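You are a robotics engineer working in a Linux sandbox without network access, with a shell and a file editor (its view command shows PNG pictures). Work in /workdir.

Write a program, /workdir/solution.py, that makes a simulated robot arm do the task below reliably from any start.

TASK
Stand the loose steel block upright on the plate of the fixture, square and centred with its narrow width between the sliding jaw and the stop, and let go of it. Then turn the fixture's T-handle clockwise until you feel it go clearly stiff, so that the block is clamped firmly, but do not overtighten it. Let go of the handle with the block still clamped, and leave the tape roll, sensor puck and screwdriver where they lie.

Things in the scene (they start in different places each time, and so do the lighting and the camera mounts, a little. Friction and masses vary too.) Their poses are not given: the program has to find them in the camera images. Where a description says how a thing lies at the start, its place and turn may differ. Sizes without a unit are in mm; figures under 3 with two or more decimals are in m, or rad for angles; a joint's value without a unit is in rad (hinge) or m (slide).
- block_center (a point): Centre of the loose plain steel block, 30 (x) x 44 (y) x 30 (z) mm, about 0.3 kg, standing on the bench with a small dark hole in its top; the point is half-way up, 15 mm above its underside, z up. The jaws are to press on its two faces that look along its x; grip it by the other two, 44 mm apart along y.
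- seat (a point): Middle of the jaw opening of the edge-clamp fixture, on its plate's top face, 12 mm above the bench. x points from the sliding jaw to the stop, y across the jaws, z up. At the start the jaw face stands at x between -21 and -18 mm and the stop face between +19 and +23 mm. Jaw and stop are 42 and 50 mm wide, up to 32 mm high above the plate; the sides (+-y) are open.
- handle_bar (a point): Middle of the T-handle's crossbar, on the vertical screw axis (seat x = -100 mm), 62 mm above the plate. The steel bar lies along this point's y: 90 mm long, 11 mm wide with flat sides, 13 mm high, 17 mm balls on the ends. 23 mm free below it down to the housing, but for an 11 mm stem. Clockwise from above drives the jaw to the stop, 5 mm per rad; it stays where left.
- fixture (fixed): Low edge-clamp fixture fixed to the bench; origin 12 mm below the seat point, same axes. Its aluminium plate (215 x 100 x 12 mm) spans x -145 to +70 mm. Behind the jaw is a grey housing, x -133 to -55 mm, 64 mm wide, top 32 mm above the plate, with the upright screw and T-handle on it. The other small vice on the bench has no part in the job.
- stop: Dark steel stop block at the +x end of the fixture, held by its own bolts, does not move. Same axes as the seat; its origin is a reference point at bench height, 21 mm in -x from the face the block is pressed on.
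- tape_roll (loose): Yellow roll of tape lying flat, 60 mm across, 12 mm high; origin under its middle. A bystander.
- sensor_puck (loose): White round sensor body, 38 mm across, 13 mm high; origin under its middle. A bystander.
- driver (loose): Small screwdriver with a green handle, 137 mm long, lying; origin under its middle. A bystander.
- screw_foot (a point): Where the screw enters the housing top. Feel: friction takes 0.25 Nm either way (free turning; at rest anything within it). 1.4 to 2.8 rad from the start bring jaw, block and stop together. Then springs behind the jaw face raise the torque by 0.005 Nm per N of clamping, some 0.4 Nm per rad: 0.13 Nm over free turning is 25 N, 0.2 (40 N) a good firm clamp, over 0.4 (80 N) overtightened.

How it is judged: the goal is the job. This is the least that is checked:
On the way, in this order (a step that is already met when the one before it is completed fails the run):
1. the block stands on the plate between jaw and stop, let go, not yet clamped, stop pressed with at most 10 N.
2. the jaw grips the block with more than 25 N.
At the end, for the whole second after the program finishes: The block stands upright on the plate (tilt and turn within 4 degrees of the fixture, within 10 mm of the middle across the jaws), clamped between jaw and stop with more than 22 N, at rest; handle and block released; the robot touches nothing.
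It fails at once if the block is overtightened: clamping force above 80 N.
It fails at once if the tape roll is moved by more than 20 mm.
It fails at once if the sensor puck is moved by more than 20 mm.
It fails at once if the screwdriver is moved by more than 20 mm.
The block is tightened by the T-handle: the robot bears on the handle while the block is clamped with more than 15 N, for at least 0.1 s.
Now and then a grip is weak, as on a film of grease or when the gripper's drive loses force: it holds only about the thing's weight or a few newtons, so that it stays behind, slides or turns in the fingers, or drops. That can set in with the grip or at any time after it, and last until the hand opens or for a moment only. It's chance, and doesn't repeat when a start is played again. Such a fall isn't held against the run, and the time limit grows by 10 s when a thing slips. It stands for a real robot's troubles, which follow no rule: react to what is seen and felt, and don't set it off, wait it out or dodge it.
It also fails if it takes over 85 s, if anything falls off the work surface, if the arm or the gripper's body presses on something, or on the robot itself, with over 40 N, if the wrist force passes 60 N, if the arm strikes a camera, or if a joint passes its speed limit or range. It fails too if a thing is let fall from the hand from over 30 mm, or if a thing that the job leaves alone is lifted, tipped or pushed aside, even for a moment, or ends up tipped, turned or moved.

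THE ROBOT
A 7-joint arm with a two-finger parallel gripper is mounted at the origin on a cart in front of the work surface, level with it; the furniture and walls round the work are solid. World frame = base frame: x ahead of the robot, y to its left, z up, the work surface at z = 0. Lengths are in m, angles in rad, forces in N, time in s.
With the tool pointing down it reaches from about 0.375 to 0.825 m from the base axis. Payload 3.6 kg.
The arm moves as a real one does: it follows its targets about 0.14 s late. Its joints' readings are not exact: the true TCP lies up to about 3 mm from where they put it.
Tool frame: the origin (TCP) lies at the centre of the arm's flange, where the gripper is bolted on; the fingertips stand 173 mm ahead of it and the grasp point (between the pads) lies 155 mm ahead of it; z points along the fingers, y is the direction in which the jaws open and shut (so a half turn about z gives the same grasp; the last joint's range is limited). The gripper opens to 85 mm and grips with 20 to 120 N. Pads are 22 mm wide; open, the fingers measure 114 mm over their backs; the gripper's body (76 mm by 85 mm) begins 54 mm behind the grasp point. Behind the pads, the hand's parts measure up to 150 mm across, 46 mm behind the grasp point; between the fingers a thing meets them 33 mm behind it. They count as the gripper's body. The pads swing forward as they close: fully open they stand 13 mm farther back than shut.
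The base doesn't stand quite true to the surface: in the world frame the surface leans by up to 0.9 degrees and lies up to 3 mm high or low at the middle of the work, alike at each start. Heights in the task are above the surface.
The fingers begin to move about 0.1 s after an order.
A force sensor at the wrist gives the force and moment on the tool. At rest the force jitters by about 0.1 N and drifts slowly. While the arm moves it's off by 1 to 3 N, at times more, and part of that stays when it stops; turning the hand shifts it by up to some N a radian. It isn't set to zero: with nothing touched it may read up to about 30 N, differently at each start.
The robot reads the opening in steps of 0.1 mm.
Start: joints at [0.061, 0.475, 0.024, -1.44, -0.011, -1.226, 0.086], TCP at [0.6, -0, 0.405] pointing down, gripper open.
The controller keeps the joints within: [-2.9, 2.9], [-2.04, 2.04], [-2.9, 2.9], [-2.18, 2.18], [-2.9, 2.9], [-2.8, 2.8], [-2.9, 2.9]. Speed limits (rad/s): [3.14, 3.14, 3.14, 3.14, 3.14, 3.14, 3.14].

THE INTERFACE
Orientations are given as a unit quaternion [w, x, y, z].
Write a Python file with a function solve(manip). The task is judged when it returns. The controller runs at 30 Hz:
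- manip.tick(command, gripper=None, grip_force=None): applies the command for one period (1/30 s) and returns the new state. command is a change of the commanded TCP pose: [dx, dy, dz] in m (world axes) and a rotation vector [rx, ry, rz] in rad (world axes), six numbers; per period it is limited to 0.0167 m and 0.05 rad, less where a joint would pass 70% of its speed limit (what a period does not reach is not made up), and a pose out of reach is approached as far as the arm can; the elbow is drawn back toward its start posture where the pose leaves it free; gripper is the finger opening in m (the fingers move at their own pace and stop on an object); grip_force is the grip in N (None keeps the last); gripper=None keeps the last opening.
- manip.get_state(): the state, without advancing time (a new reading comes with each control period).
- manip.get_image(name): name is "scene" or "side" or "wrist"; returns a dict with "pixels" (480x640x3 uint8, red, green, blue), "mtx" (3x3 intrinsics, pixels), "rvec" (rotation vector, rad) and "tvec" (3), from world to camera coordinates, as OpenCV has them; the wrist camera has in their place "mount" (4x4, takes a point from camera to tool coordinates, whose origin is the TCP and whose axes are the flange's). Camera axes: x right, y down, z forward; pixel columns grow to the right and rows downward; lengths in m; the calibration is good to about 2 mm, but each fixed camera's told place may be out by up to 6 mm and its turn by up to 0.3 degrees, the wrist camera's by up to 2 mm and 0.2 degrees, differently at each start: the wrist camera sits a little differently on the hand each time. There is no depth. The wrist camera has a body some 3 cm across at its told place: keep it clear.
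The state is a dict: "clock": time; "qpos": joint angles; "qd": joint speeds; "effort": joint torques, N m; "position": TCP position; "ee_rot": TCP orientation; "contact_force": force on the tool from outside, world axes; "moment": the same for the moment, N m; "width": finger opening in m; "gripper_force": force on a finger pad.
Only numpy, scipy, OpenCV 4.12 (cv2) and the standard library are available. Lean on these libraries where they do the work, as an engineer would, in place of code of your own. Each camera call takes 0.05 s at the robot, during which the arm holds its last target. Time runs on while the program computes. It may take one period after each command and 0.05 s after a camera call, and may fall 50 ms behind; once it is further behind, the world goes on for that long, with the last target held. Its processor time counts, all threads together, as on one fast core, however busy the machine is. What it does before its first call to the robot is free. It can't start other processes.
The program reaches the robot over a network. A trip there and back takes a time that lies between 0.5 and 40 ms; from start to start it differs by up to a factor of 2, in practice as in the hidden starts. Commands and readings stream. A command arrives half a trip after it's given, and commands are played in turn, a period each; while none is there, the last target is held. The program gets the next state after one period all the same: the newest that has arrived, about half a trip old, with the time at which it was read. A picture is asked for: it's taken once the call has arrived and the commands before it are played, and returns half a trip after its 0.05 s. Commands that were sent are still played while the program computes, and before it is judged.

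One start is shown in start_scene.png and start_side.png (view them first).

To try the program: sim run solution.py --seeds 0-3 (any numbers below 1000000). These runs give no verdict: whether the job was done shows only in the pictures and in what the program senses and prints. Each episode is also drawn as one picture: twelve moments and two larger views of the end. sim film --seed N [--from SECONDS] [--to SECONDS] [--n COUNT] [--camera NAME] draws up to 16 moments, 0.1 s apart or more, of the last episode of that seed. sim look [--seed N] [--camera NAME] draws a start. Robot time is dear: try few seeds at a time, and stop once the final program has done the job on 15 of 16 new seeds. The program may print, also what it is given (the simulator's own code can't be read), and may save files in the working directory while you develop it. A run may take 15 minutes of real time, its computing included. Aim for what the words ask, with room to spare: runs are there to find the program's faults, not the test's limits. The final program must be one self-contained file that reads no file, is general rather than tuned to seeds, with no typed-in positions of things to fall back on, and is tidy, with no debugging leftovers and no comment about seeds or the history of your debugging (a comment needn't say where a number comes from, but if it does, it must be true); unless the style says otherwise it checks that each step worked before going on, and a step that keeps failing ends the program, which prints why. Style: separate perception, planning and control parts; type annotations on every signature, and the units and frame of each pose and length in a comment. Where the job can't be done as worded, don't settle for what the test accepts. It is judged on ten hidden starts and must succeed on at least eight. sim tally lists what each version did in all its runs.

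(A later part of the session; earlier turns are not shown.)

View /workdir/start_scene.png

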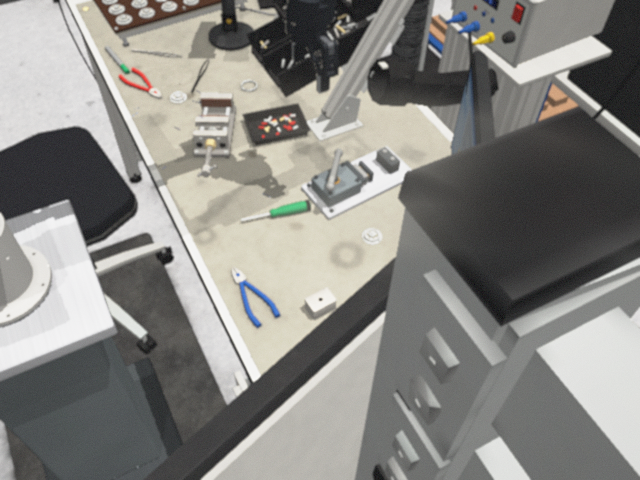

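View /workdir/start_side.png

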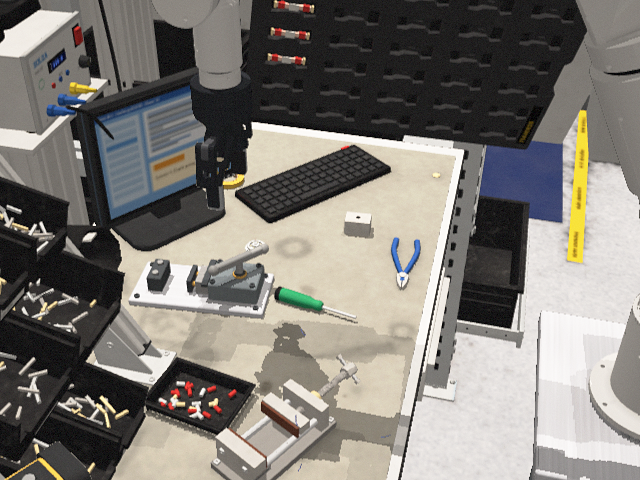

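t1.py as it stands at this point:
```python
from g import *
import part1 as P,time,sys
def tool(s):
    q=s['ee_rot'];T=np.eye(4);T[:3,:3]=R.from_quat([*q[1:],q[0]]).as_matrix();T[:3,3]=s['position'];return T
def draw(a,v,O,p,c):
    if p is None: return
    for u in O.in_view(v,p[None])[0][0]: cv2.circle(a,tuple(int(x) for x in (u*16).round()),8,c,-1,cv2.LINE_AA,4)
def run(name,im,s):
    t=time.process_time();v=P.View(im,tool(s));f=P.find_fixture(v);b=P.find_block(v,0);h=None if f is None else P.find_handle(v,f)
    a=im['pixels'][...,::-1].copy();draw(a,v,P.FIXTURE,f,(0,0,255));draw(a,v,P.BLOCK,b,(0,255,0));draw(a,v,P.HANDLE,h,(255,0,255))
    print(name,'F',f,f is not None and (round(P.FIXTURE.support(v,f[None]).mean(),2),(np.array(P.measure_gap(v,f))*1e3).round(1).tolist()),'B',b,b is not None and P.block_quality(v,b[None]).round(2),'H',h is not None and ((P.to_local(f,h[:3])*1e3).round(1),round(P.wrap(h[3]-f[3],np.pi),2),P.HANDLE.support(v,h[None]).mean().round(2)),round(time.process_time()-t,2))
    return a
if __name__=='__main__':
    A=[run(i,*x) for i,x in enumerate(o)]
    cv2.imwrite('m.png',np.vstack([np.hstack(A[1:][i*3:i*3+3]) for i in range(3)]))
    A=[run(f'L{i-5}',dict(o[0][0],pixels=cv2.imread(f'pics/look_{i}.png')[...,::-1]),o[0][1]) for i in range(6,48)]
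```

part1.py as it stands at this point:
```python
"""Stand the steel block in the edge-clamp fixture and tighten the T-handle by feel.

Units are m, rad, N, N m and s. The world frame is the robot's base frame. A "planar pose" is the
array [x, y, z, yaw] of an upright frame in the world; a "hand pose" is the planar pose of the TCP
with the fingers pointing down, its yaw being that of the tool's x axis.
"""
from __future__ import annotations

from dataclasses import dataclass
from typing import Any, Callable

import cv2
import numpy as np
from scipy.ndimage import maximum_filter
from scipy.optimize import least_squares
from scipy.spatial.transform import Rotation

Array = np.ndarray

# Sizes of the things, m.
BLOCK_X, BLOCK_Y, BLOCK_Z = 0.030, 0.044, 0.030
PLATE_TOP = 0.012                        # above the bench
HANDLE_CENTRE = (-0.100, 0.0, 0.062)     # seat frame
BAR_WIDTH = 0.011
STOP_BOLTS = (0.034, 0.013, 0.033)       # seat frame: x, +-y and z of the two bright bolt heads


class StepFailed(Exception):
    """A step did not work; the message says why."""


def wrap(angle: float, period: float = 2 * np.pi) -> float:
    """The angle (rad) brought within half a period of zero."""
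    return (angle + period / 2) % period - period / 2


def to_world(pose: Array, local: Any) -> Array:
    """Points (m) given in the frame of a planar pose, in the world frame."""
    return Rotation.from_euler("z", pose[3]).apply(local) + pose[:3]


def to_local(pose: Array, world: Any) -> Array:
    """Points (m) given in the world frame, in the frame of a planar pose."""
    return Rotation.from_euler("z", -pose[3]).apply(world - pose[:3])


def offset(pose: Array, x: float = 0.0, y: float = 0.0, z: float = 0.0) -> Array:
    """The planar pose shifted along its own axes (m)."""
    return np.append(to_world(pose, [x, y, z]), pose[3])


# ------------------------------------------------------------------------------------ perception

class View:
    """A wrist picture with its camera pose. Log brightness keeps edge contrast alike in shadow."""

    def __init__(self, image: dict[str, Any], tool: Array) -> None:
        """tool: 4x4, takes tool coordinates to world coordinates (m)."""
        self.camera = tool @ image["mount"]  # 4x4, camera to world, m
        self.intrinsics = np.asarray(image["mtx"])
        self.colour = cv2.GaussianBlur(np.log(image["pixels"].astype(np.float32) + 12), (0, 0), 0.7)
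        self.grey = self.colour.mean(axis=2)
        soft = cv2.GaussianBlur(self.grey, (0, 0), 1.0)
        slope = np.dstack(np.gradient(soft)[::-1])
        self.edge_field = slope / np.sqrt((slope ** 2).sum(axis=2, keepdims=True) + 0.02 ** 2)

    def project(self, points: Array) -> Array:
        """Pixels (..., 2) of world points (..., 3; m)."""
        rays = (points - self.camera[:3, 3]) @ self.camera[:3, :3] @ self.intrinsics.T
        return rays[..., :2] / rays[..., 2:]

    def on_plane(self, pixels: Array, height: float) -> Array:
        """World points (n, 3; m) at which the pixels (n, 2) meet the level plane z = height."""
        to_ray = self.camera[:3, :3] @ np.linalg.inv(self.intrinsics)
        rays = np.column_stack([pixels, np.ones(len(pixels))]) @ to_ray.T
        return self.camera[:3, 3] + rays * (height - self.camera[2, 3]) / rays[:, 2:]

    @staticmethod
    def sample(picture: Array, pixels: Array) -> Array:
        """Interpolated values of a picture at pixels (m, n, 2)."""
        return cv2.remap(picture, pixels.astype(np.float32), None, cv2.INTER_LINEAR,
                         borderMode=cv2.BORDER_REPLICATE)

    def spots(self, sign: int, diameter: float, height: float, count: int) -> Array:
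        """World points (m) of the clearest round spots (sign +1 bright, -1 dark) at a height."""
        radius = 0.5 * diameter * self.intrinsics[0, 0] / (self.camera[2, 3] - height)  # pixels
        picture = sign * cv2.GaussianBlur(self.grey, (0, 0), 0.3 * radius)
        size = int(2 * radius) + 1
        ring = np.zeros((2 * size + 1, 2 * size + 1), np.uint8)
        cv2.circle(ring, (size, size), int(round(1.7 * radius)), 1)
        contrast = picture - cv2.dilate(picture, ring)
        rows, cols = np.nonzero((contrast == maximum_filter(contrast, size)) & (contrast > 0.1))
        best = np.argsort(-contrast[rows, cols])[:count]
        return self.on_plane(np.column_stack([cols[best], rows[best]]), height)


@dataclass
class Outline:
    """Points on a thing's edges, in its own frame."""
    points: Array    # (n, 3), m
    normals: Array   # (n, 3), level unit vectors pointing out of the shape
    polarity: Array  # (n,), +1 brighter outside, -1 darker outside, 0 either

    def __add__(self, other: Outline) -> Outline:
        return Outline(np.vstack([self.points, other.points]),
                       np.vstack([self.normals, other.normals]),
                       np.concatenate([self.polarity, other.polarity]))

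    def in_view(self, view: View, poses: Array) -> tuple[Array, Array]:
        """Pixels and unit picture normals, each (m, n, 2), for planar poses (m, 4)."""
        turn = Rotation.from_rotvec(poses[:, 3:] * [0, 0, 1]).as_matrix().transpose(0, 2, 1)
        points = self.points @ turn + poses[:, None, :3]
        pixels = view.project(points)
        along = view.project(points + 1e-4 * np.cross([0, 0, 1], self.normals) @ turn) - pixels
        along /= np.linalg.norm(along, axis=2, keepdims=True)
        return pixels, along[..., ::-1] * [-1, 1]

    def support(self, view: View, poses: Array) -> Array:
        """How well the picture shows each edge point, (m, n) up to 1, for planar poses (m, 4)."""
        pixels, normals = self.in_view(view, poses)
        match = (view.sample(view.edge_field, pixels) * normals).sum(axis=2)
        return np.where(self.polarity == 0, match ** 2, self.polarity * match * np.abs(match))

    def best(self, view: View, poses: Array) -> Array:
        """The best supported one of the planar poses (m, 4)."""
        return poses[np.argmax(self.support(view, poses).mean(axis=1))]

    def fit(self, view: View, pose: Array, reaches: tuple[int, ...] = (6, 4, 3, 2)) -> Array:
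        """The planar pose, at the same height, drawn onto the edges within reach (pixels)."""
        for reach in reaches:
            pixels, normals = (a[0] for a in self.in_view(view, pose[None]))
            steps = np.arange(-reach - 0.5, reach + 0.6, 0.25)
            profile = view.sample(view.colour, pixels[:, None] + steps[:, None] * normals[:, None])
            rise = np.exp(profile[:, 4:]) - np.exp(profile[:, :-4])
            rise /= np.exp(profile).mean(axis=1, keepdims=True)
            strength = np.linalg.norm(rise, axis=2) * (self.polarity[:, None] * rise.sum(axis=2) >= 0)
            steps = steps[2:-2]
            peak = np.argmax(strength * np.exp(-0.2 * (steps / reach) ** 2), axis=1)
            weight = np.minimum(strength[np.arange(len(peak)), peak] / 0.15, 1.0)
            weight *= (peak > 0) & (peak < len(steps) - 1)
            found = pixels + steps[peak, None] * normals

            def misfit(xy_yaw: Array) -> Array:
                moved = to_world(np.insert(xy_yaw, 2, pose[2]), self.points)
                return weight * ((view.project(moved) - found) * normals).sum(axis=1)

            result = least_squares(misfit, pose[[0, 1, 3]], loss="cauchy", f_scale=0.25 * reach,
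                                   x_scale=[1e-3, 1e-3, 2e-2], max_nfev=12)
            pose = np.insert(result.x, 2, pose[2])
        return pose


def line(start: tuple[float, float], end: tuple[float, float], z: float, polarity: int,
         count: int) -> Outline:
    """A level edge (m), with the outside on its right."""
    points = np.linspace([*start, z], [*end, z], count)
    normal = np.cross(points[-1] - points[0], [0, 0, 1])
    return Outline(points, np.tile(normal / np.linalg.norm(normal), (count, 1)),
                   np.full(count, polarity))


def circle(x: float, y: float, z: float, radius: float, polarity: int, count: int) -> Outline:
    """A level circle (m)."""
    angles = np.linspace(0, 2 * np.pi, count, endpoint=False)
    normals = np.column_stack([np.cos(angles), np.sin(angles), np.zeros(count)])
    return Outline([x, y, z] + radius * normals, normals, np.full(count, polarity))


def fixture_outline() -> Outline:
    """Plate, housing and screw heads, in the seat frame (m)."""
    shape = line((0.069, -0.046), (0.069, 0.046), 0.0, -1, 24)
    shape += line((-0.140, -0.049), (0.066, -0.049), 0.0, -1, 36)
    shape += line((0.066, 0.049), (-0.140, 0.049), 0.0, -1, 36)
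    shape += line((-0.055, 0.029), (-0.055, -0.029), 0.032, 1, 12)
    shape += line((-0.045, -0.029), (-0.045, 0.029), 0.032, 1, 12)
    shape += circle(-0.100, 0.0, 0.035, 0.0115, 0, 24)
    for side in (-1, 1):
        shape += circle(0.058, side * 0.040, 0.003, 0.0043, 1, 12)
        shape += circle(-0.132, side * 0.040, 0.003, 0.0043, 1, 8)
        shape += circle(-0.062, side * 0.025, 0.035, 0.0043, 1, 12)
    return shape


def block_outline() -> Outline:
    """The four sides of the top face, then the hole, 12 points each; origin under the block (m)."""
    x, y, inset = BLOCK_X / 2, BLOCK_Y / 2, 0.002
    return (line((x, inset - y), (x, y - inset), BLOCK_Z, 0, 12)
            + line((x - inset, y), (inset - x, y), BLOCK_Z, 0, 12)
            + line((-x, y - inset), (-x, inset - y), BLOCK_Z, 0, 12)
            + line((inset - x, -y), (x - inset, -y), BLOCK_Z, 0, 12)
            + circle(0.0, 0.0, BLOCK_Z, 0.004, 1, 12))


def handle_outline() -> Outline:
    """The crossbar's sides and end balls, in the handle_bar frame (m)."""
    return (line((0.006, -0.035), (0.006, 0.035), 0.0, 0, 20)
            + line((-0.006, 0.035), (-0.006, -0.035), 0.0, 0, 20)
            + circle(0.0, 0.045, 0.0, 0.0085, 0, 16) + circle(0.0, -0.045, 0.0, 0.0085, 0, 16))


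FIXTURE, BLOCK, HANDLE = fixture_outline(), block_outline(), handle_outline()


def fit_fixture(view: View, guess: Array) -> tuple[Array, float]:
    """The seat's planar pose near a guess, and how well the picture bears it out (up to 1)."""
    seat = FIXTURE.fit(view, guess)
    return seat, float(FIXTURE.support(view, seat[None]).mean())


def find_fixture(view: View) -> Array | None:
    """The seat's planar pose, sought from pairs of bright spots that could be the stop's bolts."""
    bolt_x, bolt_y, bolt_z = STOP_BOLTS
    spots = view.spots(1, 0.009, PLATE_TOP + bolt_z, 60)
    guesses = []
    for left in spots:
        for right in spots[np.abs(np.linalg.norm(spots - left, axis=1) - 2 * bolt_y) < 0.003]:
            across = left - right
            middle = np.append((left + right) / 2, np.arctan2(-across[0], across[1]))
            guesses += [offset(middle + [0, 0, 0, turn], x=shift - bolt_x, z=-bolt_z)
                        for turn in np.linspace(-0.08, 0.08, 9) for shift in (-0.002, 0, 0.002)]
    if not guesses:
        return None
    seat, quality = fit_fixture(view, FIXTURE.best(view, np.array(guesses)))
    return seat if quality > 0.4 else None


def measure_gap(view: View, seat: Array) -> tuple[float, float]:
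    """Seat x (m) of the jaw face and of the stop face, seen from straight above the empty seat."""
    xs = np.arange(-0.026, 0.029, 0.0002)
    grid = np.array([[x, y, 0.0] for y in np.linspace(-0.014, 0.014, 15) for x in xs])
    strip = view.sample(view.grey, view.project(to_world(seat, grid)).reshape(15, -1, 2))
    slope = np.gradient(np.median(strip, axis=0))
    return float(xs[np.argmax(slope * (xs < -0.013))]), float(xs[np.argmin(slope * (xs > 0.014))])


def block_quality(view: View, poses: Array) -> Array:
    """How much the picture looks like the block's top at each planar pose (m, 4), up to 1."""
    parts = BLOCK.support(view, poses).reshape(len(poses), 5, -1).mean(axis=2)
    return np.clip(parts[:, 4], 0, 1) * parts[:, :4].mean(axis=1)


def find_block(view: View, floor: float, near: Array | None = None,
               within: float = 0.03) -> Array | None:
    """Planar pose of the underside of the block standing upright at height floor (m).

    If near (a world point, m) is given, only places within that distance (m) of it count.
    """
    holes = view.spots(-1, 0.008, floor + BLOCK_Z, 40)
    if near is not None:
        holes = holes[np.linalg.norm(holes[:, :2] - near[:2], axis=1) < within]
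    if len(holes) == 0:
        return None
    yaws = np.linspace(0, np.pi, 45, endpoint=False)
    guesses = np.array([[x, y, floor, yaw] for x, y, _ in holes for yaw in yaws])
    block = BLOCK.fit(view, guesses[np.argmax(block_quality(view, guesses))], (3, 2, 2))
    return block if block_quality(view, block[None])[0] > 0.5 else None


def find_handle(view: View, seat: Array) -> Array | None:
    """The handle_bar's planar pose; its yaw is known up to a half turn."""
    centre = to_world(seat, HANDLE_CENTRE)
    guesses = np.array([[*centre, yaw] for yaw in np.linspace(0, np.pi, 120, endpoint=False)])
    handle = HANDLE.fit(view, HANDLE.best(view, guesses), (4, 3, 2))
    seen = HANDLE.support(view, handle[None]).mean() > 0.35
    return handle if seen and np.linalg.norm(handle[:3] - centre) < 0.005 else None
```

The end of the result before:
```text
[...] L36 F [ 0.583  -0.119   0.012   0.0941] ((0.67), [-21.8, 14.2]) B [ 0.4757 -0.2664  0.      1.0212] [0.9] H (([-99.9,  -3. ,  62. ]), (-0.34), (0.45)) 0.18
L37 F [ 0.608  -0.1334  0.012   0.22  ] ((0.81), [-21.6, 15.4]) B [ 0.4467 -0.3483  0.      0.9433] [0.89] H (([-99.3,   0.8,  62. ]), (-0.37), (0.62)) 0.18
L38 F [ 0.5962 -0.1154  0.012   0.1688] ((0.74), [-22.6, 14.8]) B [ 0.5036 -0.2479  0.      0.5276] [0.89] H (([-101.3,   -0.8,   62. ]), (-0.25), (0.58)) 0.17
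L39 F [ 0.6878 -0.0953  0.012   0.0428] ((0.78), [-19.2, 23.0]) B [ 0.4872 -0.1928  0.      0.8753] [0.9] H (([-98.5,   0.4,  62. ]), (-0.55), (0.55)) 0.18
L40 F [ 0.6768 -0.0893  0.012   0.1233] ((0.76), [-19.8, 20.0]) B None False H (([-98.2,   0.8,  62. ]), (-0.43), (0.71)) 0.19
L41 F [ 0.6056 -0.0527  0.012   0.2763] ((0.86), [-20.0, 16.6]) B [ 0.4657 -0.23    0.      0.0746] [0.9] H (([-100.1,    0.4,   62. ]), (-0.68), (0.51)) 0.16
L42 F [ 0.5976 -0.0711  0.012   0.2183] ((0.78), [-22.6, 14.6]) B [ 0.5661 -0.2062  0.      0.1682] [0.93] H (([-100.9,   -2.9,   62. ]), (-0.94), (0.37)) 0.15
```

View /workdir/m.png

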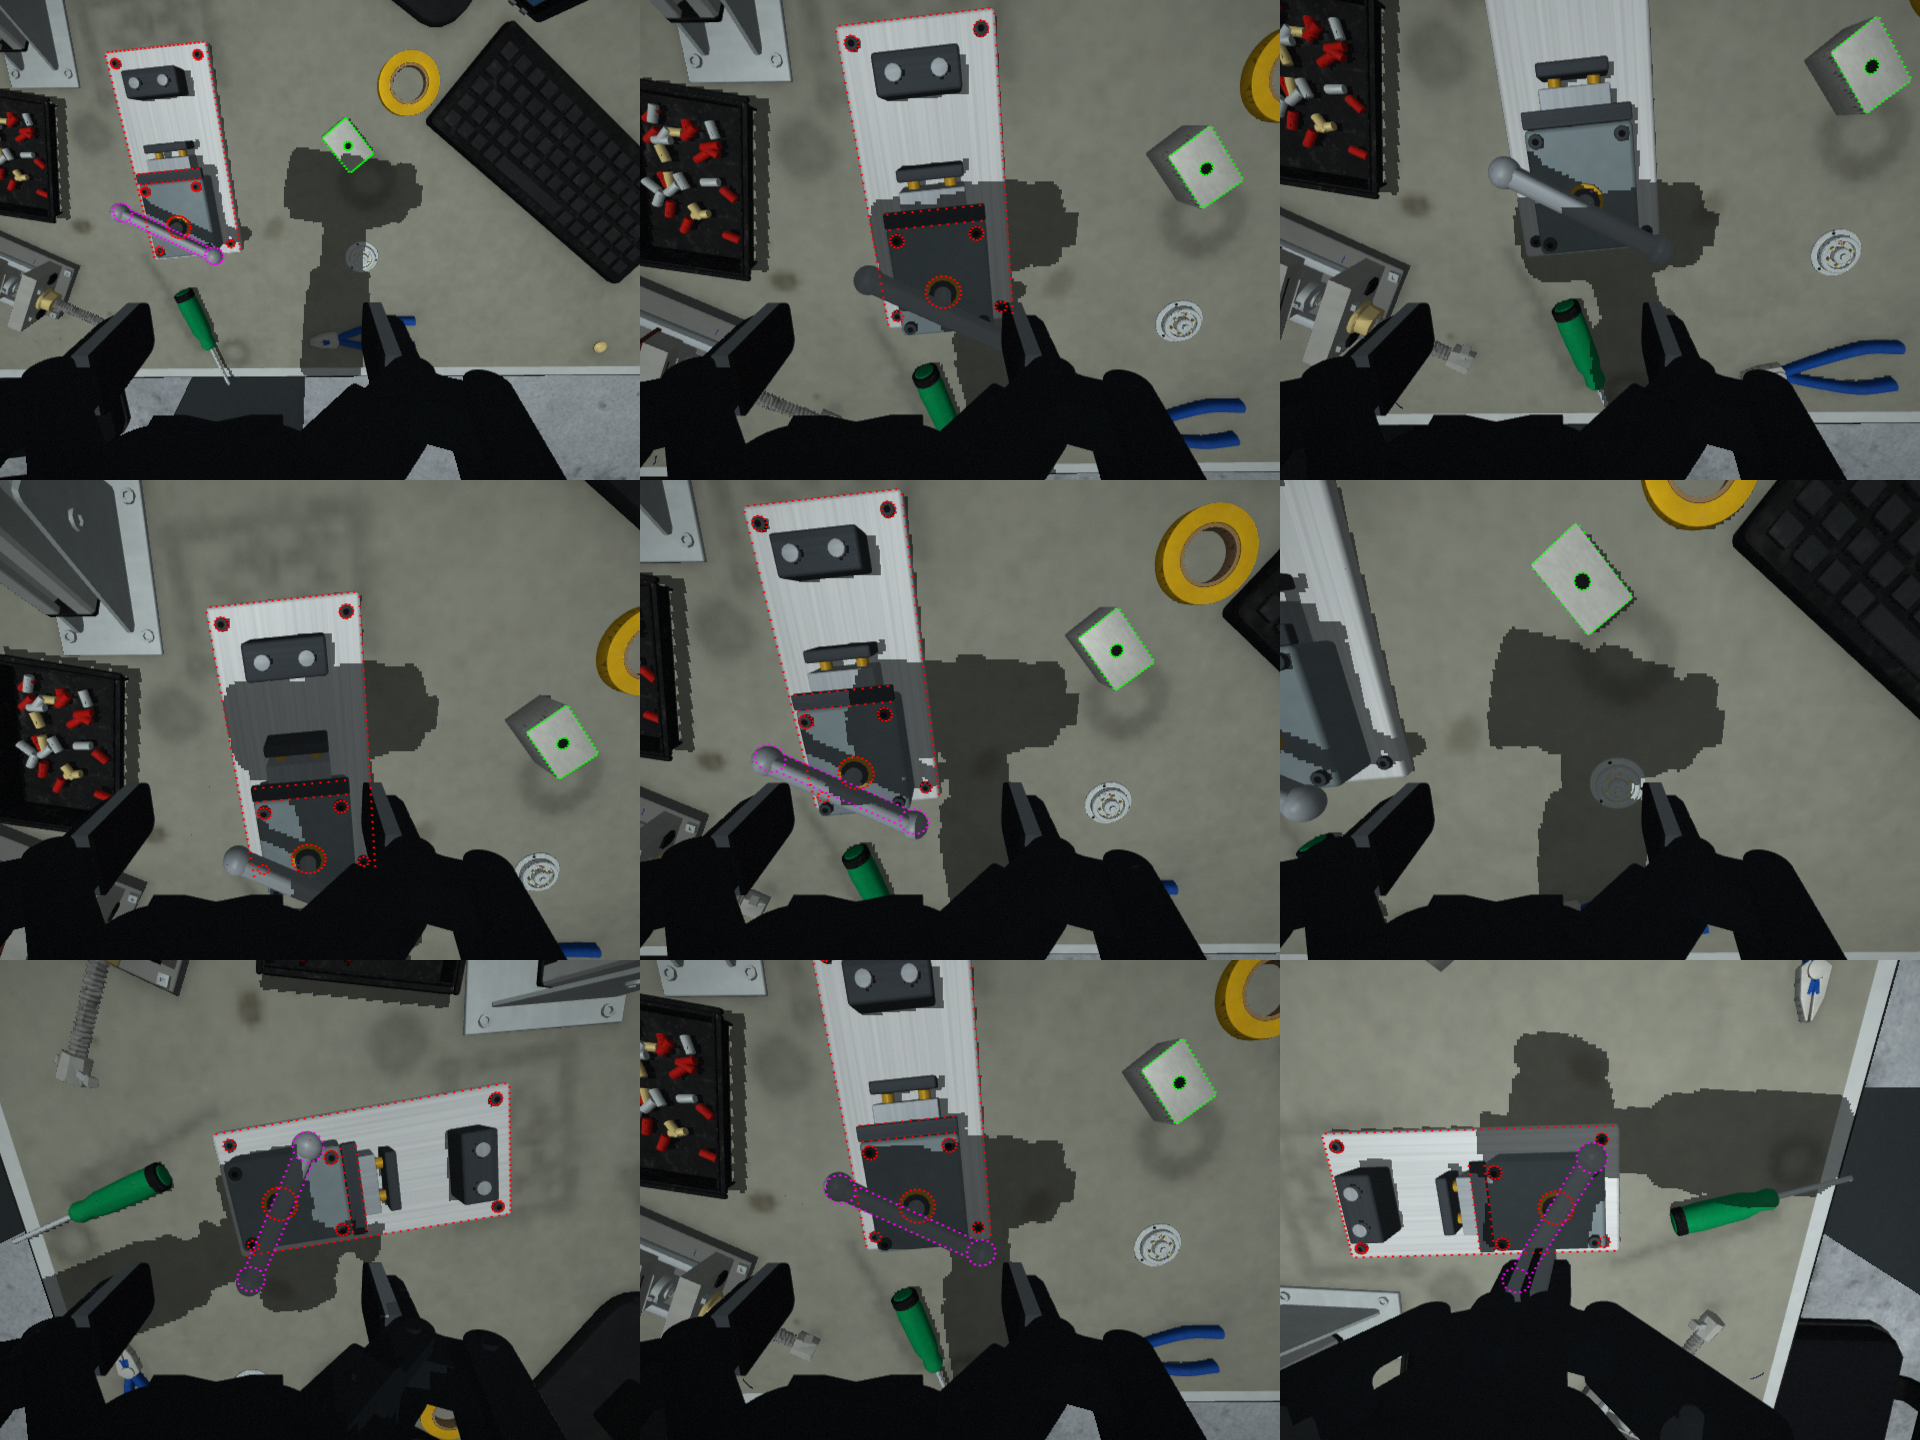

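```bash
cd /workdir; python3 -c "
from t1 import *
im=[cv2.imread(f'pics/look_{i+5}.png') for i in (1,13,20,27,40,14)]
cv2.imwrite('m.png',np.vstack([np.hstack(im[i*3:i*3+3]) for i in range(2)]))
v=P.View(dict(o[0][0],pixels=im[0][...,::-1]),tool(o[0][1]))
s=v.spots(1,.009,.045,200);u=v.project(s);print(len(s),[(i,x.round()) for i,x in enumerate(u) if abs(x[0]-265)<40 and abs(x[1]-225)<30])
"
```

View /workdir/m.png

```text
30 [(4, array([275., 225.])), (6, array([282., 240.]))]
```

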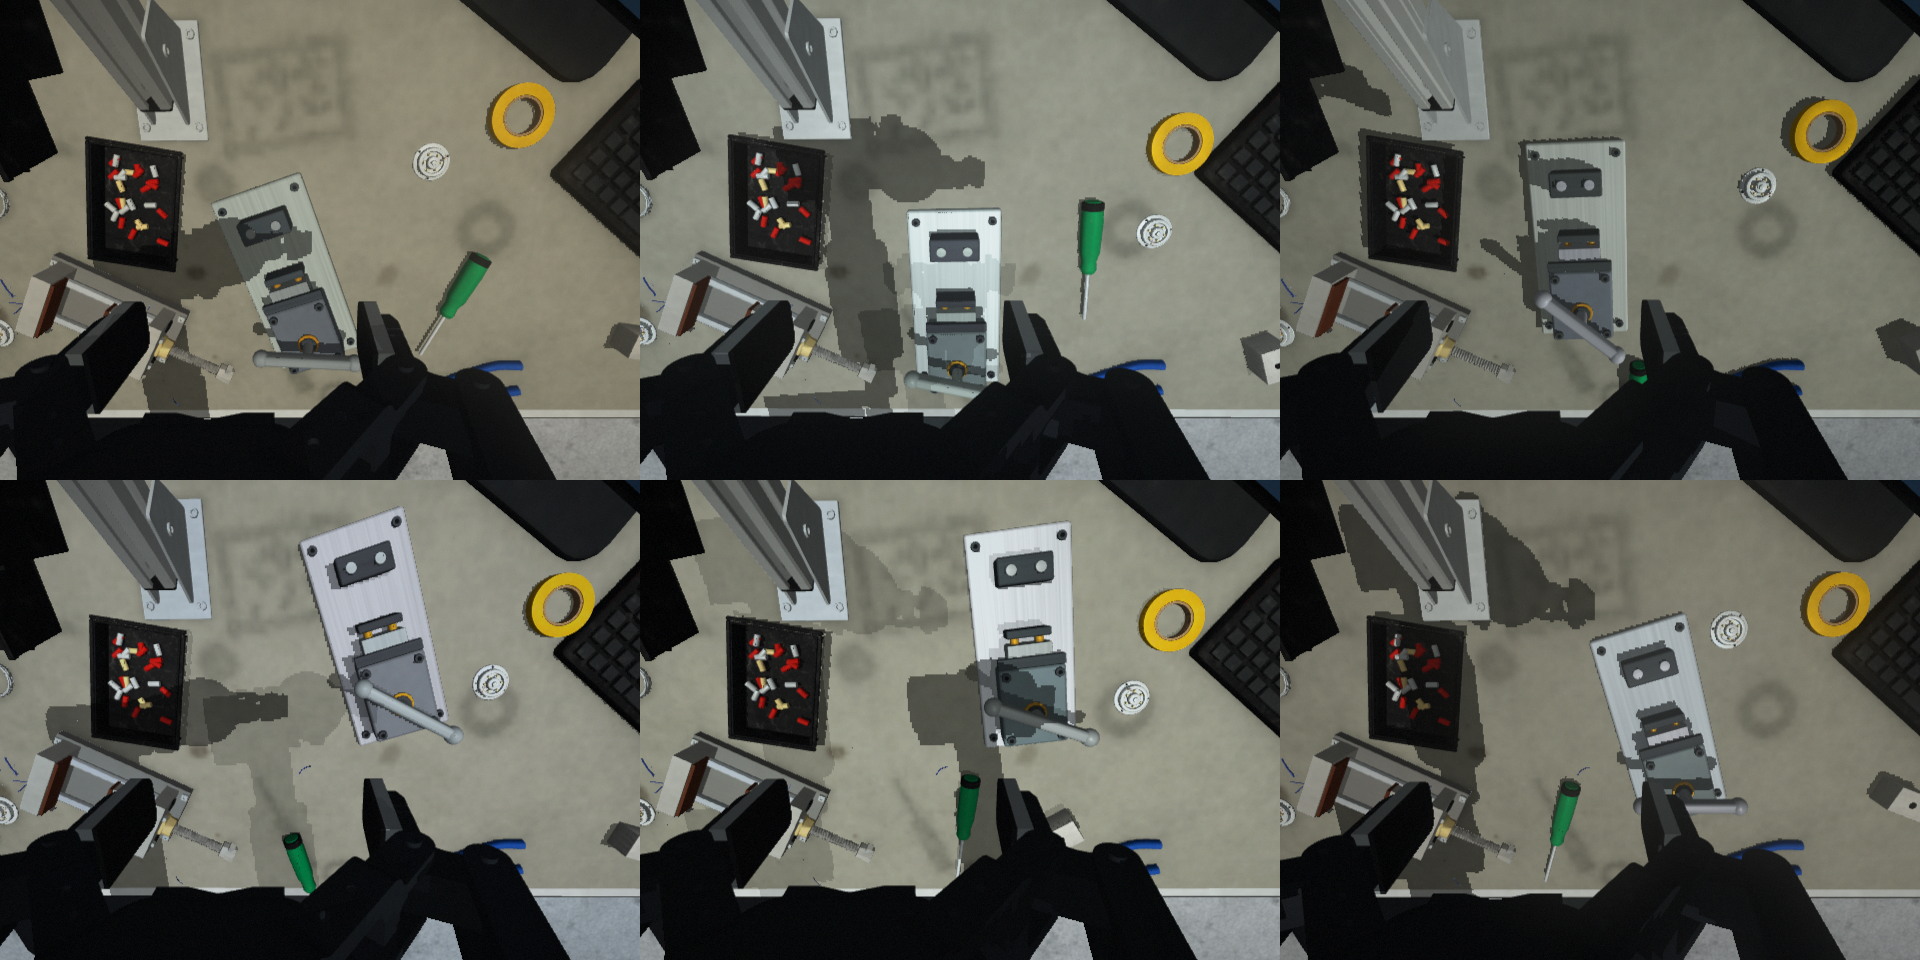

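```bash
cd /workdir; python3 - <<'E'
s=open('part1.py').read()
s=s.replace("contrast = picture - cv2.dilate(picture, ring)","around = cv2.filter2D(picture, -1, ring / ring.sum())\n        contrast = picture - (around + cv2.dilate(picture, ring)) / 2")
s=s.replace("(contrast > 0.1)","(contrast > 0.08)").replace("bolt_z, 60)","bolt_z, 50)")
open('part1.py','w').write(s)
E
python3 t1.py | sed 's/np.float64//g;s/array//g' | grep -E "None|^L1 "| cut -c1-200
cat > part2.py <<'E'


# --------------------------------------------------------------------------------------- control

PERIOD = 1 / 30       # s
FINGERS_DOWN = Rotation.from_euler("x", np.pi)


class Arm:
    """Moves the hand, fingers down, through hand poses, and reads its sensors."""

    def __init__(self, manip: Any) -> None:
        self.manip = manip
        self.state = manip.get_state()
        self.goal = np.append(self.state["position"], 0.0)  # hand pose last asked for
        self.goal = self.pose()

    def rotation(self) -> Rotation:
        """The tool's measured orientation in the world."""
        return Rotation.from_quat(np.roll(self.state["ee_rot"], -1))

    def pose(self) -> Array:
        """The measured hand pose, its yaw counted on through whole turns."""
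        x_axis = self.rotation().apply([1, 0, 0])
        yaw = self.goal[3] + wrap(np.arctan2(x_axis[1], x_axis[0]) - self.goal[3])
        return np.append(self.state["position"], yaw)

    def wrench(self) -> Array:
        """Raw force (N) and moment (N m) on the tool, world axes."""
        return np.concatenate([self.state["contact_force"], self.state["moment"]])

    def step(self, change: Any = (0, 0, 0, 0)) -> None:
        """Change the goal by [dx, dy, dz, dyaw] (m, rad; world) over one period."""
        self.goal = self.goal + change
        self.state = self.manip.tick(np.array([*change[:3], 0.0, 0.0, change[3]], float))

    def hold(self, seconds: float) -> Array:
        """Stay put; returns the mean raw wrench meanwhile."""
        readings = []
        for _ in range(round(seconds / PERIOD)):
            self.step()
            readings.append(self.wrench())
        return np.mean(readings, axis=0)

    def move(self, target: Array, speed: float = 0.25,
             halt: Callable[[], bool] = lambda: False) -> bool:
        """Go straight to a hand pose at up to speed (m/s). False if halt() cut the move short."""
        start, span = self.goal, target - self.goal
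        distance, turn = np.linalg.norm(span[:3]), abs(span[3])
        seconds = max(1.5 * distance / speed, 2.5 * np.sqrt(distance), 1.5 * turn / 1.4,
                      np.sqrt(turn), PERIOD)
        for u in np.linspace(0, 1, int(np.ceil(seconds / PERIOD)) + 1)[1:]:
            self.step(start + span * u * u * (3 - 2 * u) - self.goal)
            if halt():
                return False
        return True

    def settle(self, tolerance: float = 0.0006) -> None:
        """In free space, trim away what joint friction leaves between goal and measured pose (m)."""
        self.hold(0.25)
        calm = 0
        for _ in range(30):
            upright = Rotation.from_euler("z", self.goal[3]) * FINGERS_DOWN
            error = np.append(self.goal[:3] - self.state["position"],
                              (upright * self.rotation().inv()).as_rotvec())
            close = np.linalg.norm(error[:3]) < tolerance and np.linalg.norm(error[3:]) < 0.004
            calm = calm + 1 if close else 0
            if calm == 4:
                return
            self.state = self.manip.tick(0.1 * error)

    def pushed(self, limit: float) -> Callable[[], bool]:
        """A test of whether the force has since changed by more than limit (N), twice running."""
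        rest = self.hold(0.13)[:3]
        sizes = [0.0]

        def test() -> bool:
            sizes.append(float(np.linalg.norm(self.wrench()[:3] - rest)))
            return min(sizes[-2:]) > limit
        return test

    def relieve(self) -> None:
        """After a touch, take back the part of the descent that the arm had yet to follow."""
        self.step([0, 0, np.clip(self.state["position"][2] - self.goal[2], 0, 0.016), 0])

    def feel_down(self, depth: float, limit: float) -> bool:
        """Creep down by up to depth (m) until something bears limit (N). True if it did."""
        rest = self.hold(0.2)[2]
        lowest, support = self.goal[2] - depth, [0.0]
        while self.goal[2] > lowest:
            self.step([0, 0, -0.010 * PERIOD, 0])
            support.append(self.wrench()[2] - rest)
            if min(support[-2:]) > limit:
                self.relieve()
                return True
        return False

    def set_fingers(self, opening: float, force: float | None = None) -> None:
        """Order an opening (m) and grip (N) without waiting for the fingers."""
        self.state = self.manip.tick(np.zeros(6), opening, force)

    def grip(self, opening: float, force: float | None = None,
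             meanwhile: Callable[[], None] | None = None) -> float:
        """Order an opening (m) and grip (N); returns the opening at which the fingers stop."""
        self.set_fingers(opening, force)
        widths = []
        while len(widths) < 9 or (np.ptp(widths[-4:]) > 0.00025 and len(widths) < 60):
            (meanwhile or self.step)()
            widths.append(self.state["width"])
        return widths[-1]

    def look(self) -> View:
        """A wrist picture; the arm should be at rest."""
        image = self.manip.get_image("wrist")
        self.step()
        tool = np.eye(4)
        tool[:3, :3], tool[:3, 3] = self.rotation().as_matrix(), self.state["position"]
        return View(image, tool)


class Feel:
    """The wrist sensor with its offset removed; the offset changes as the hand turns."""

    def __init__(self, arm: Arm, target: Array) -> None:
        """Learns the offset while the free hand turns to the target hand pose."""
        self.arm = arm
        terms, readings = [], []

        def record() -> bool:
            terms.append(self.terms())
            readings.append(arm.wrench())
            return False

        arm.move(target, halt=record)
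        self.weights = np.linalg.lstsq(np.array(terms), np.array(readings), rcond=None)[0]

    def terms(self) -> Array:
        """The functions of the hand's yaw of which the offset is a weighted sum."""
        yaw = self.arm.pose()[3]
        return np.array([1.0, np.cos(yaw), np.sin(yaw)])

    def zero(self) -> None:
        """Remove the drift; the hand must be touching nothing."""
        self.weights[0] += self.arm.hold(0.3) - self.terms() @ self.weights

    def wrench(self) -> Array:
        """Force (N) and moment (N m) from outside on the tool, world axes."""
        return self.arm.wrench() - self.terms() @ self.weights

    def comply(self, turn_rate: float = 0.0) -> None:
        """For one period, turn at turn_rate (rad/s) and give way to the force on the hand."""
        velocity = np.clip(0.0004 * self.wrench()[:3], -0.01, 0.01)  # m/s
        self.arm.step(np.append(velocity, turn_rate) * PERIOD)


# -------------------------------------------------------------------------------------- planning

# Hand poses from which the camera, between them, covers the bench.
SURVEY_POSES = np.array([[0.50, -0.20, 0.40, 0.0], [0.52, -0.04, 0.42, 0.0],
                         [0.42, -0.30, 0.38, 0.0], [0.60, -0.12, 0.42, 0.0]])
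CAMERA_IN_HAND = (0.075, -0.022)  # m, along and across the hand pose's x axis
TRAVEL_HEIGHT = 0.300             # m, TCP above the bench: the fingertips clear the handle
BLOCK_GRIP_HEIGHT = 0.178         # m, TCP above the block's underside
CARRY_HEIGHT = 0.045              # m, block's underside above the bench
LANE = 0.130                      # m, seat y at which the hand passes the handle at carry height
BLOCK_OPENING, BLOCK_GRIP = 0.058, 80.0    # m, N
HANDLE_GRIP_HEIGHT = 0.159        # m, TCP above the middle of the crossbar
HANDLE_OPENING, HANDLE_GRIP = 0.040, 80.0  # m, N
SCREW_LEAD = 0.005                # m of jaw travel per rad
FREE_TORQUE = 0.25                # N m, nominal friction of the screw
FREE_TURN = 1.2                   # rad from the start within which nothing can be clamped yet
FIRM_TORQUE = 0.19                # N m over free turning; the arm's lag adds a little
WRIST_RANGE = 2.7                 # rad, usable part of the last joint's range, either way
ATTEMPTS = 4


def nearest_grasp(yaw: float, preferred: float) -> float:
    """Of the equivalent yaws half a turn apart, the one nearest to preferred (rad)."""
    return preferred + wrap(yaw - preferred, np.pi)


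def over_plate(seat: Array, point: Array) -> bool:
    """Whether a world point (m) lies over the fixture's plate."""
    x, y, _ = to_local(seat, point[:3])
    return -0.145 < x < 0.070 and abs(y) < 0.050


def standing_block(view: View, seat: Array, near: Array | None = None,
                   within: float = 0.03) -> Array | None:
    """The block's planar pose, whether it stands on the plate or on the bench."""
    block = find_block(view, PLATE_TOP, near, within)
    if block is not None and over_plate(seat, block):
        return block
    return find_block(view, 0.0, near, within)


def is_seated(block: Array, seat: Array) -> bool:
    """Whether the block stands square and centred between jaw and stop."""
    x, y, z = to_local(seat, block[:3])
    return (abs(x) < 0.009 and abs(y) < 0.005 and abs(z) < 0.001
            and abs(wrap(block[3] - seat[3], np.pi)) < np.radians(3.5))


class Job:
    """The steps of the task, each checked before the next begins."""

    def __init__(self, manip: Any) -> None:
        self.arm = Arm(manip)
        self.seat = np.zeros(4)      # planar pose
        self.faces = (0.0, 0.0)      # seat x of the jaw face and the stop face, m
        self.turned = 0.0            # rad that the handle has gone clockwise
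        self.free_torques: list[float] = []  # N m, felt before the jaw can reach the block

    def run(self) -> None:
        """Do the whole job; raises StepFailed if it cannot."""
        first = self.arm.look()
        self.locate_fixture(first)
        self.seat_block(standing_block(first, self.seat))
        self.tighten(self.locate_handle())
        if self.inspect_seat() is None:
            raise StepFailed("the block is not seen standing in the seat after clamping")

    def rise(self) -> None:
        """Go straight up to the travel height if below it."""
        self.arm.move(offset(self.arm.goal, z=max(0.0, TRAVEL_HEIGHT - self.arm.goal[2])))

    def view_from(self, hand: Array) -> View:
        """A picture from a hand pose at or above the travel height."""
        self.rise()
        self.arm.move(hand)
        self.arm.settle(0.002)
        return self.arm.look()

    def view_over(self, place: Array) -> View:
        """A picture from straight above a planar pose, the hand turned like it."""
        hand = offset(place, -CAMERA_IN_HAND[0], -CAMERA_IN_HAND[1])
        hand[2] = TRAVEL_HEIGHT
        return self.view_from(hand)

    def survey(self, find: Callable[[View], Array | None], name: str) -> Array:
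        """Look over the bench until find returns a planar pose."""
        for hand in SURVEY_POSES:
            found = find(self.view_from(hand))
            if found is not None:
                return found
        raise StepFailed(f"the {name} was not found")

    def locate_fixture(self, first: View) -> None:
        """Find the seat, then measure it and its jaw opening from close above."""
        guess = find_fixture(first)
        for _ in range(2):
            if guess is None:
                guess = self.survey(find_fixture, "fixture")
            view = self.view_over(guess)
            self.seat, quality = fit_fixture(view, guess)
            if quality > 0.4:
                jaw, stop = measure_gap(view, self.seat)
                self.faces = (np.clip(jaw, -0.021, -0.018), np.clip(stop, 0.019, 0.023))
                return
            guess = None
        raise StepFailed("the fixture was not recognised from close by")

    def locate_block(self, guess: Array | None) -> Array:
        """The block's planar pose from close above, its yaw the one the hand is to take."""
        for _ in range(3):
            if guess is None:
                guess = self.survey(lambda view: standing_block(view, self.seat), "upright block")
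            guess = np.append(guess[:3], nearest_grasp(guess[3], self.seat[3] - 0.1))
            block = standing_block(self.view_over(guess), self.seat, guess, 0.15)
            if block is not None:
                block[3] = nearest_grasp(block[3], guess[3])
                if np.linalg.norm((block - guess) * [1, 1, 0, 0.1]) < 0.03:
                    return block
            guess = block
        raise StepFailed("the block was not recognised from close by")

    def seat_block(self, guess: Array | None) -> None:
        """Pick and place the block until it is seen standing in the seat."""
        for _ in range(ATTEMPTS):
            block = self.locate_block(guess)
            if is_seated(block, self.seat):
                return
            placed = self.pick(block) and self.carry() and self.set_down()
            guess = offset(self.arm.goal, z=-self.arm.goal[2])
            self.arm.grip(BLOCK_OPENING)
            if placed and self.inspect_seat() is not None:
                return
            print("the block is not in the seat; looking for it again")
        raise StepFailed("the block could not be stood in the seat")

    def holding(self) -> bool:
        """Whether the fingers are closed on something as wide as the block."""
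        return abs(self.arm.state["width"] - BLOCK_Y) < 0.003

    def pick(self, block: Array) -> bool:
        """Grip the block by its y faces and lift it to the carry height."""
        arm = self.arm
        grasp = offset(block, z=BLOCK_GRIP_HEIGHT)
        arm.set_fingers(BLOCK_OPENING)
        arm.move(offset(grasp, z=TRAVEL_HEIGHT - grasp[2] - 0.03))
        arm.move(offset(grasp, z=0.035))
        arm.settle()
        if not arm.move(grasp, 0.05, arm.pushed(8.0)):
            arm.relieve()
            return False
        arm.hold(0.15)
        arm.grip(0.0, BLOCK_GRIP)
        if not self.holding():
            return False
        arm.look()
        arm.move(offset(grasp, z=CARRY_HEIGHT - block[2]), 0.1)
        arm.hold(0.2)
        arm.look()
        return self.holding()

    def carry(self) -> bool:
        """Bring the block round the handle and in through the fixture's open side."""
        arm = self.arm
        x, y, z = to_local(self.seat, arm.goal[:3])
        middle = np.mean(self.faces)
        route = [offset(self.seat, middle, 0.0, z)]
        if abs(x) > 0.015 or abs(y) > LANE:
            route.insert(0, offset(self.seat, middle, np.copysign(LANE, y), z))
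            if abs(y) < LANE:
                route.insert(0, np.append(to_world(self.seat, [x, np.copysign(LANE, y), z]), arm.goal[3]))
        for hand in route:
            if not arm.move(hand, 0.2, lambda: not self.holding()):
                return False
            arm.look()
        arm.settle()
        arm.look()
        return self.holding()

    def set_down(self) -> bool:
        """Lower the block until the plate bears it."""
        arm = self.arm
        low = offset(arm.goal, z=PLATE_TOP + BLOCK_GRIP_HEIGHT + 0.007 - arm.goal[2])
        if not arm.move(low, 0.04, arm.pushed(8.0)):
            arm.relieve()
            return True
        return arm.feel_down(0.016, 4.0)

    def inspect_seat(self) -> View | None:
        """A picture of block and handle if it shows the block standing in the seat."""
        view = self.view_over(offset(self.seat, x=-0.065, y=-0.010))
        seat, quality = fit_fixture(view, self.seat)
        block = find_block(view, PLATE_TOP, seat)
        return view if quality > 0.4 and block is not None and is_seated(block, seat) else None

    def locate_handle(self) -> Array:
        """The handle_bar's planar pose."""
        handle = find_handle(self.arm.look(), self.seat)
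        for x, y in ((-0.10, 0.03), (-0.08, -0.05)):
            if handle is None:
                handle = find_handle(self.view_over(offset(self.seat, x, y)), self.seat)
        if handle is None:
            raise StepFailed("the handle was not found")
        return np.append(to_world(self.seat, HANDLE_CENTRE), handle[3])

    def tighten(self, handle: Array) -> None:
        """Turn the handle, regripping as needed, until the clamp feels firm."""
        arm = self.arm
        bearing = np.arctan2(handle[1], handle[0])  # hand yaw with the last joint near its middle
        preferred = bearing + WRIST_RANGE - np.pi / 2 - 0.1
        above = np.array([*handle[:2], handle[2] + HANDLE_GRIP_HEIGHT + 0.040,
                          nearest_grasp(handle[3] + np.pi / 2, preferred)])
        expected = (self.faces[1] - self.faces[0] - BLOCK_X) / SCREW_LEAD + 0.5
        arm.set_fingers(HANDLE_OPENING)
        arm.move(np.array([*above[:2], TRAVEL_HEIGHT, max(above[3] - expected, bearing - 2.4)]))
        feel = Feel(arm, above)
        for _ in range(ATTEMPTS + 1):
            before = self.turned
            firm = self.take_handle(feel, above) and self.turn_handle(feel)
            arm.grip(HANDLE_OPENING)
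            arm.move(offset(arm.goal, z=above[2] - arm.goal[2]))
            if firm:
                return
            print("the clamp is not firm yet; gripping the handle afresh")
            above[3] -= self.turned - before
            if above[3] - max(expected - self.turned, 0.0) - 0.3 < bearing - WRIST_RANGE:
                above[3] = nearest_grasp(above[3], preferred)
        raise StepFailed("the handle could not be turned until it went stiff")

    def take_handle(self, feel: Feel, above: Array) -> bool:
        """From the hand pose above the crossbar, go down and grip it by its flat sides."""
        arm = self.arm
        arm.move(above)
        arm.settle()
        if not arm.move(offset(above, z=-0.040), 0.06, arm.pushed(8.0)):
            arm.relieve()
            return False
        arm.hold(0.2)
        feel.zero()
        width = arm.grip(0.0, HANDLE_GRIP, feel.comply)
        for _ in range(9):
            feel.comply()
        return abs(width - BAR_WIDTH) < 0.003

    def turn_handle(self, feel: Feel) -> bool:
        """One clockwise stroke. True if it ended with the clamp firm."""
        arm = self.arm
        start_yaw, start_turned, start_width = arm.pose()[3], self.turned, arm.state["width"]
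        torques: list[float] = []
        rate = 0.0  # rad/s
        while arm.state["qpos"][6] < WRIST_RANGE:
            feel.comply(-rate)
            stroke = start_yaw - arm.pose()[3]
            prised = arm.state["width"] - start_width
            self.turned = start_turned + stroke
            if abs(prised) > 0.002 or np.linalg.norm(feel.wrench()[:3]) > 30.0:
                self.turned -= max(prised, 0.0) / 0.022  # the bar has turned across the pads' width
                break
            torques.append(feel.wrench()[5])
            if stroke > 0.2 and self.turned < FREE_TURN:
                self.free_torques.append(torques[-1])
            free = np.median(self.free_torques) if len(self.free_torques) > 10 else FREE_TORQUE
            extra = np.mean(torques[-5:]) - free
            if extra > FIRM_TORQUE:
                for _ in range(8):
                    feel.comply()
                print(f"stiff after {self.turned:.2f} rad: {extra:.2f} N m over the free {free:.2f}")
                return self.turned > FREE_TURN
            if self.turned > 4.2:
                raise StepFailed("the handle turns on without going stiff")
            rate = min(rate + 1.5 * PERIOD, np.interp(extra, [0.04, 0.12], [0.6, 0.25]))
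        arm.hold(0.2)
        return False


def solve(manip: Any) -> None:
    """Entry point: clamp the block, or say why not."""
    try:
        Job(manip).run()
        print("done: the block is clamped")
    except StepFailed as failure:
        print(f"stopped: {failure}")
E
cat > wrap.py <<'E'

# ---- dev wrapper
import pickle as _pk, sys as _sys, time as _tm
_solve = solve
class _M:
    def __init__(s, m): s.m=m; s.log=[]; s.ims=[]
    def ctx(s):
        f=_sys._getframe(2); n=[]
        while f:
            if isinstance(f.f_locals.get('self'),Job): n.append(f.f_code.co_name)
            f=f.f_back
        return '/'.join(n[::-1][1:])
    def get_state(s): return s.m.get_state()
    def tick(s,c,g=None,f=None):
        st=s.m.tick(c,g,f); s.log.append((s.ctx(),np.array(c),st)); return st
    def get_image(s,n):
        im=s.m.get_image(n); s.ims.append((s.ctx(),im,s.m.get_state())); return im
def solve(manip):
    m=_M(manip)
    try: _solve(m)
    finally:
        k='%08x'%(int(abs(m.log[0][2]['contact_force'][0])*1e7)); print('log',k)
        _pk.dump((m.log,m.ims),open(f'd/{k}.pkl','wb'))
E
cat part1.py part2.py > solution.py; cat solution.py wrap.py > dev.py; sim run dev.py --seeds 0-1
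```

```text
3 F None False B [ 0.6081 -0.1862  0.      2.2618] [0.95] H False 0.3
6 F None False B [ 0.6067 -0.1862  0.      2.2677] [0.95] H False 0.34
7 F [ 0.63   -0.0097  0.012   0.0969] ((0.83), [-13.8, 24.4]) B None False H (([-98.7,   0.6,  62. ]), (-0.58), (0.44)) 0.37
9 F [ 0.6315 -0.0079  0.012   0.0974] ((0.69), [-15.4, 25.0]) B None False H (([-100.3,   -0.1,   62. ]), (-0.58), (0.57)) 0.3
L1 F None False B None False H False 0.45
L13 F [ 0.5244 -0.0246  0.012   0.0213] ((0.78), [-19.8, 14.2]) B None False H (([-99.3,   0.9,  62. ]), (-0.12), (0.47)) 0.32
L20 F [ 0.5933 -0.0073  0.012   0.0386] ((0.75), [-19.6, 14.6]) B None False H (([-101.9,   -0.6,   62. ]), (-0.74), (0.72)) 0.37
L27 F [ 0.6829 -0.0773  0.012   0.3052] ((0.82), [-18.2, 19.6]) B None False H (([-99.3,  -0.5,  62. ]), (-0.79), (0.61)) 0.29
L40 F [ 0.6768 -0.0893  0.012   0.1233] ((0.76), [-19.8, 20.0]) B None False H (([-98.2,   0.8,  62. ]), (-0.43), (0.71)) 0.29
seed 0: ran (38.26 s, 0.6 s of it while the program computed)
  peaks (forces smoothed over 0.04 s; joint_speed as a share of its limit): {'wrist_N': 16.73, 'joint_speed': 0.57}
  printed:
    the block is not in the seat; looking for it again
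    stiff after 2.92 rad: 0.19 N m over the free 0.26
    stopped: the block is not seen standing in the seat after clamping
    log 038fa68b
seed 1: ran (41.99 s, 0.68 s of it while the program computed)
  peaks (forces smoothed over 0.04 s; joint_speed as a share of its limit): {'wrist_N': 17.98, 'joint_speed': 0.4}
  printed:
    the block is not in the seat; looking for it again
    stiff after 2.63 rad: 0.19 N m over the free 0.27
    stopped: the block is not seen standing in the seat after clamping
    log 0119aa80
seed 0 drawn, picture: /workdir/pics/film_4_0.png
seed 1 drawn, picture: /workdir/pics/film_4_1.png
2 run
```

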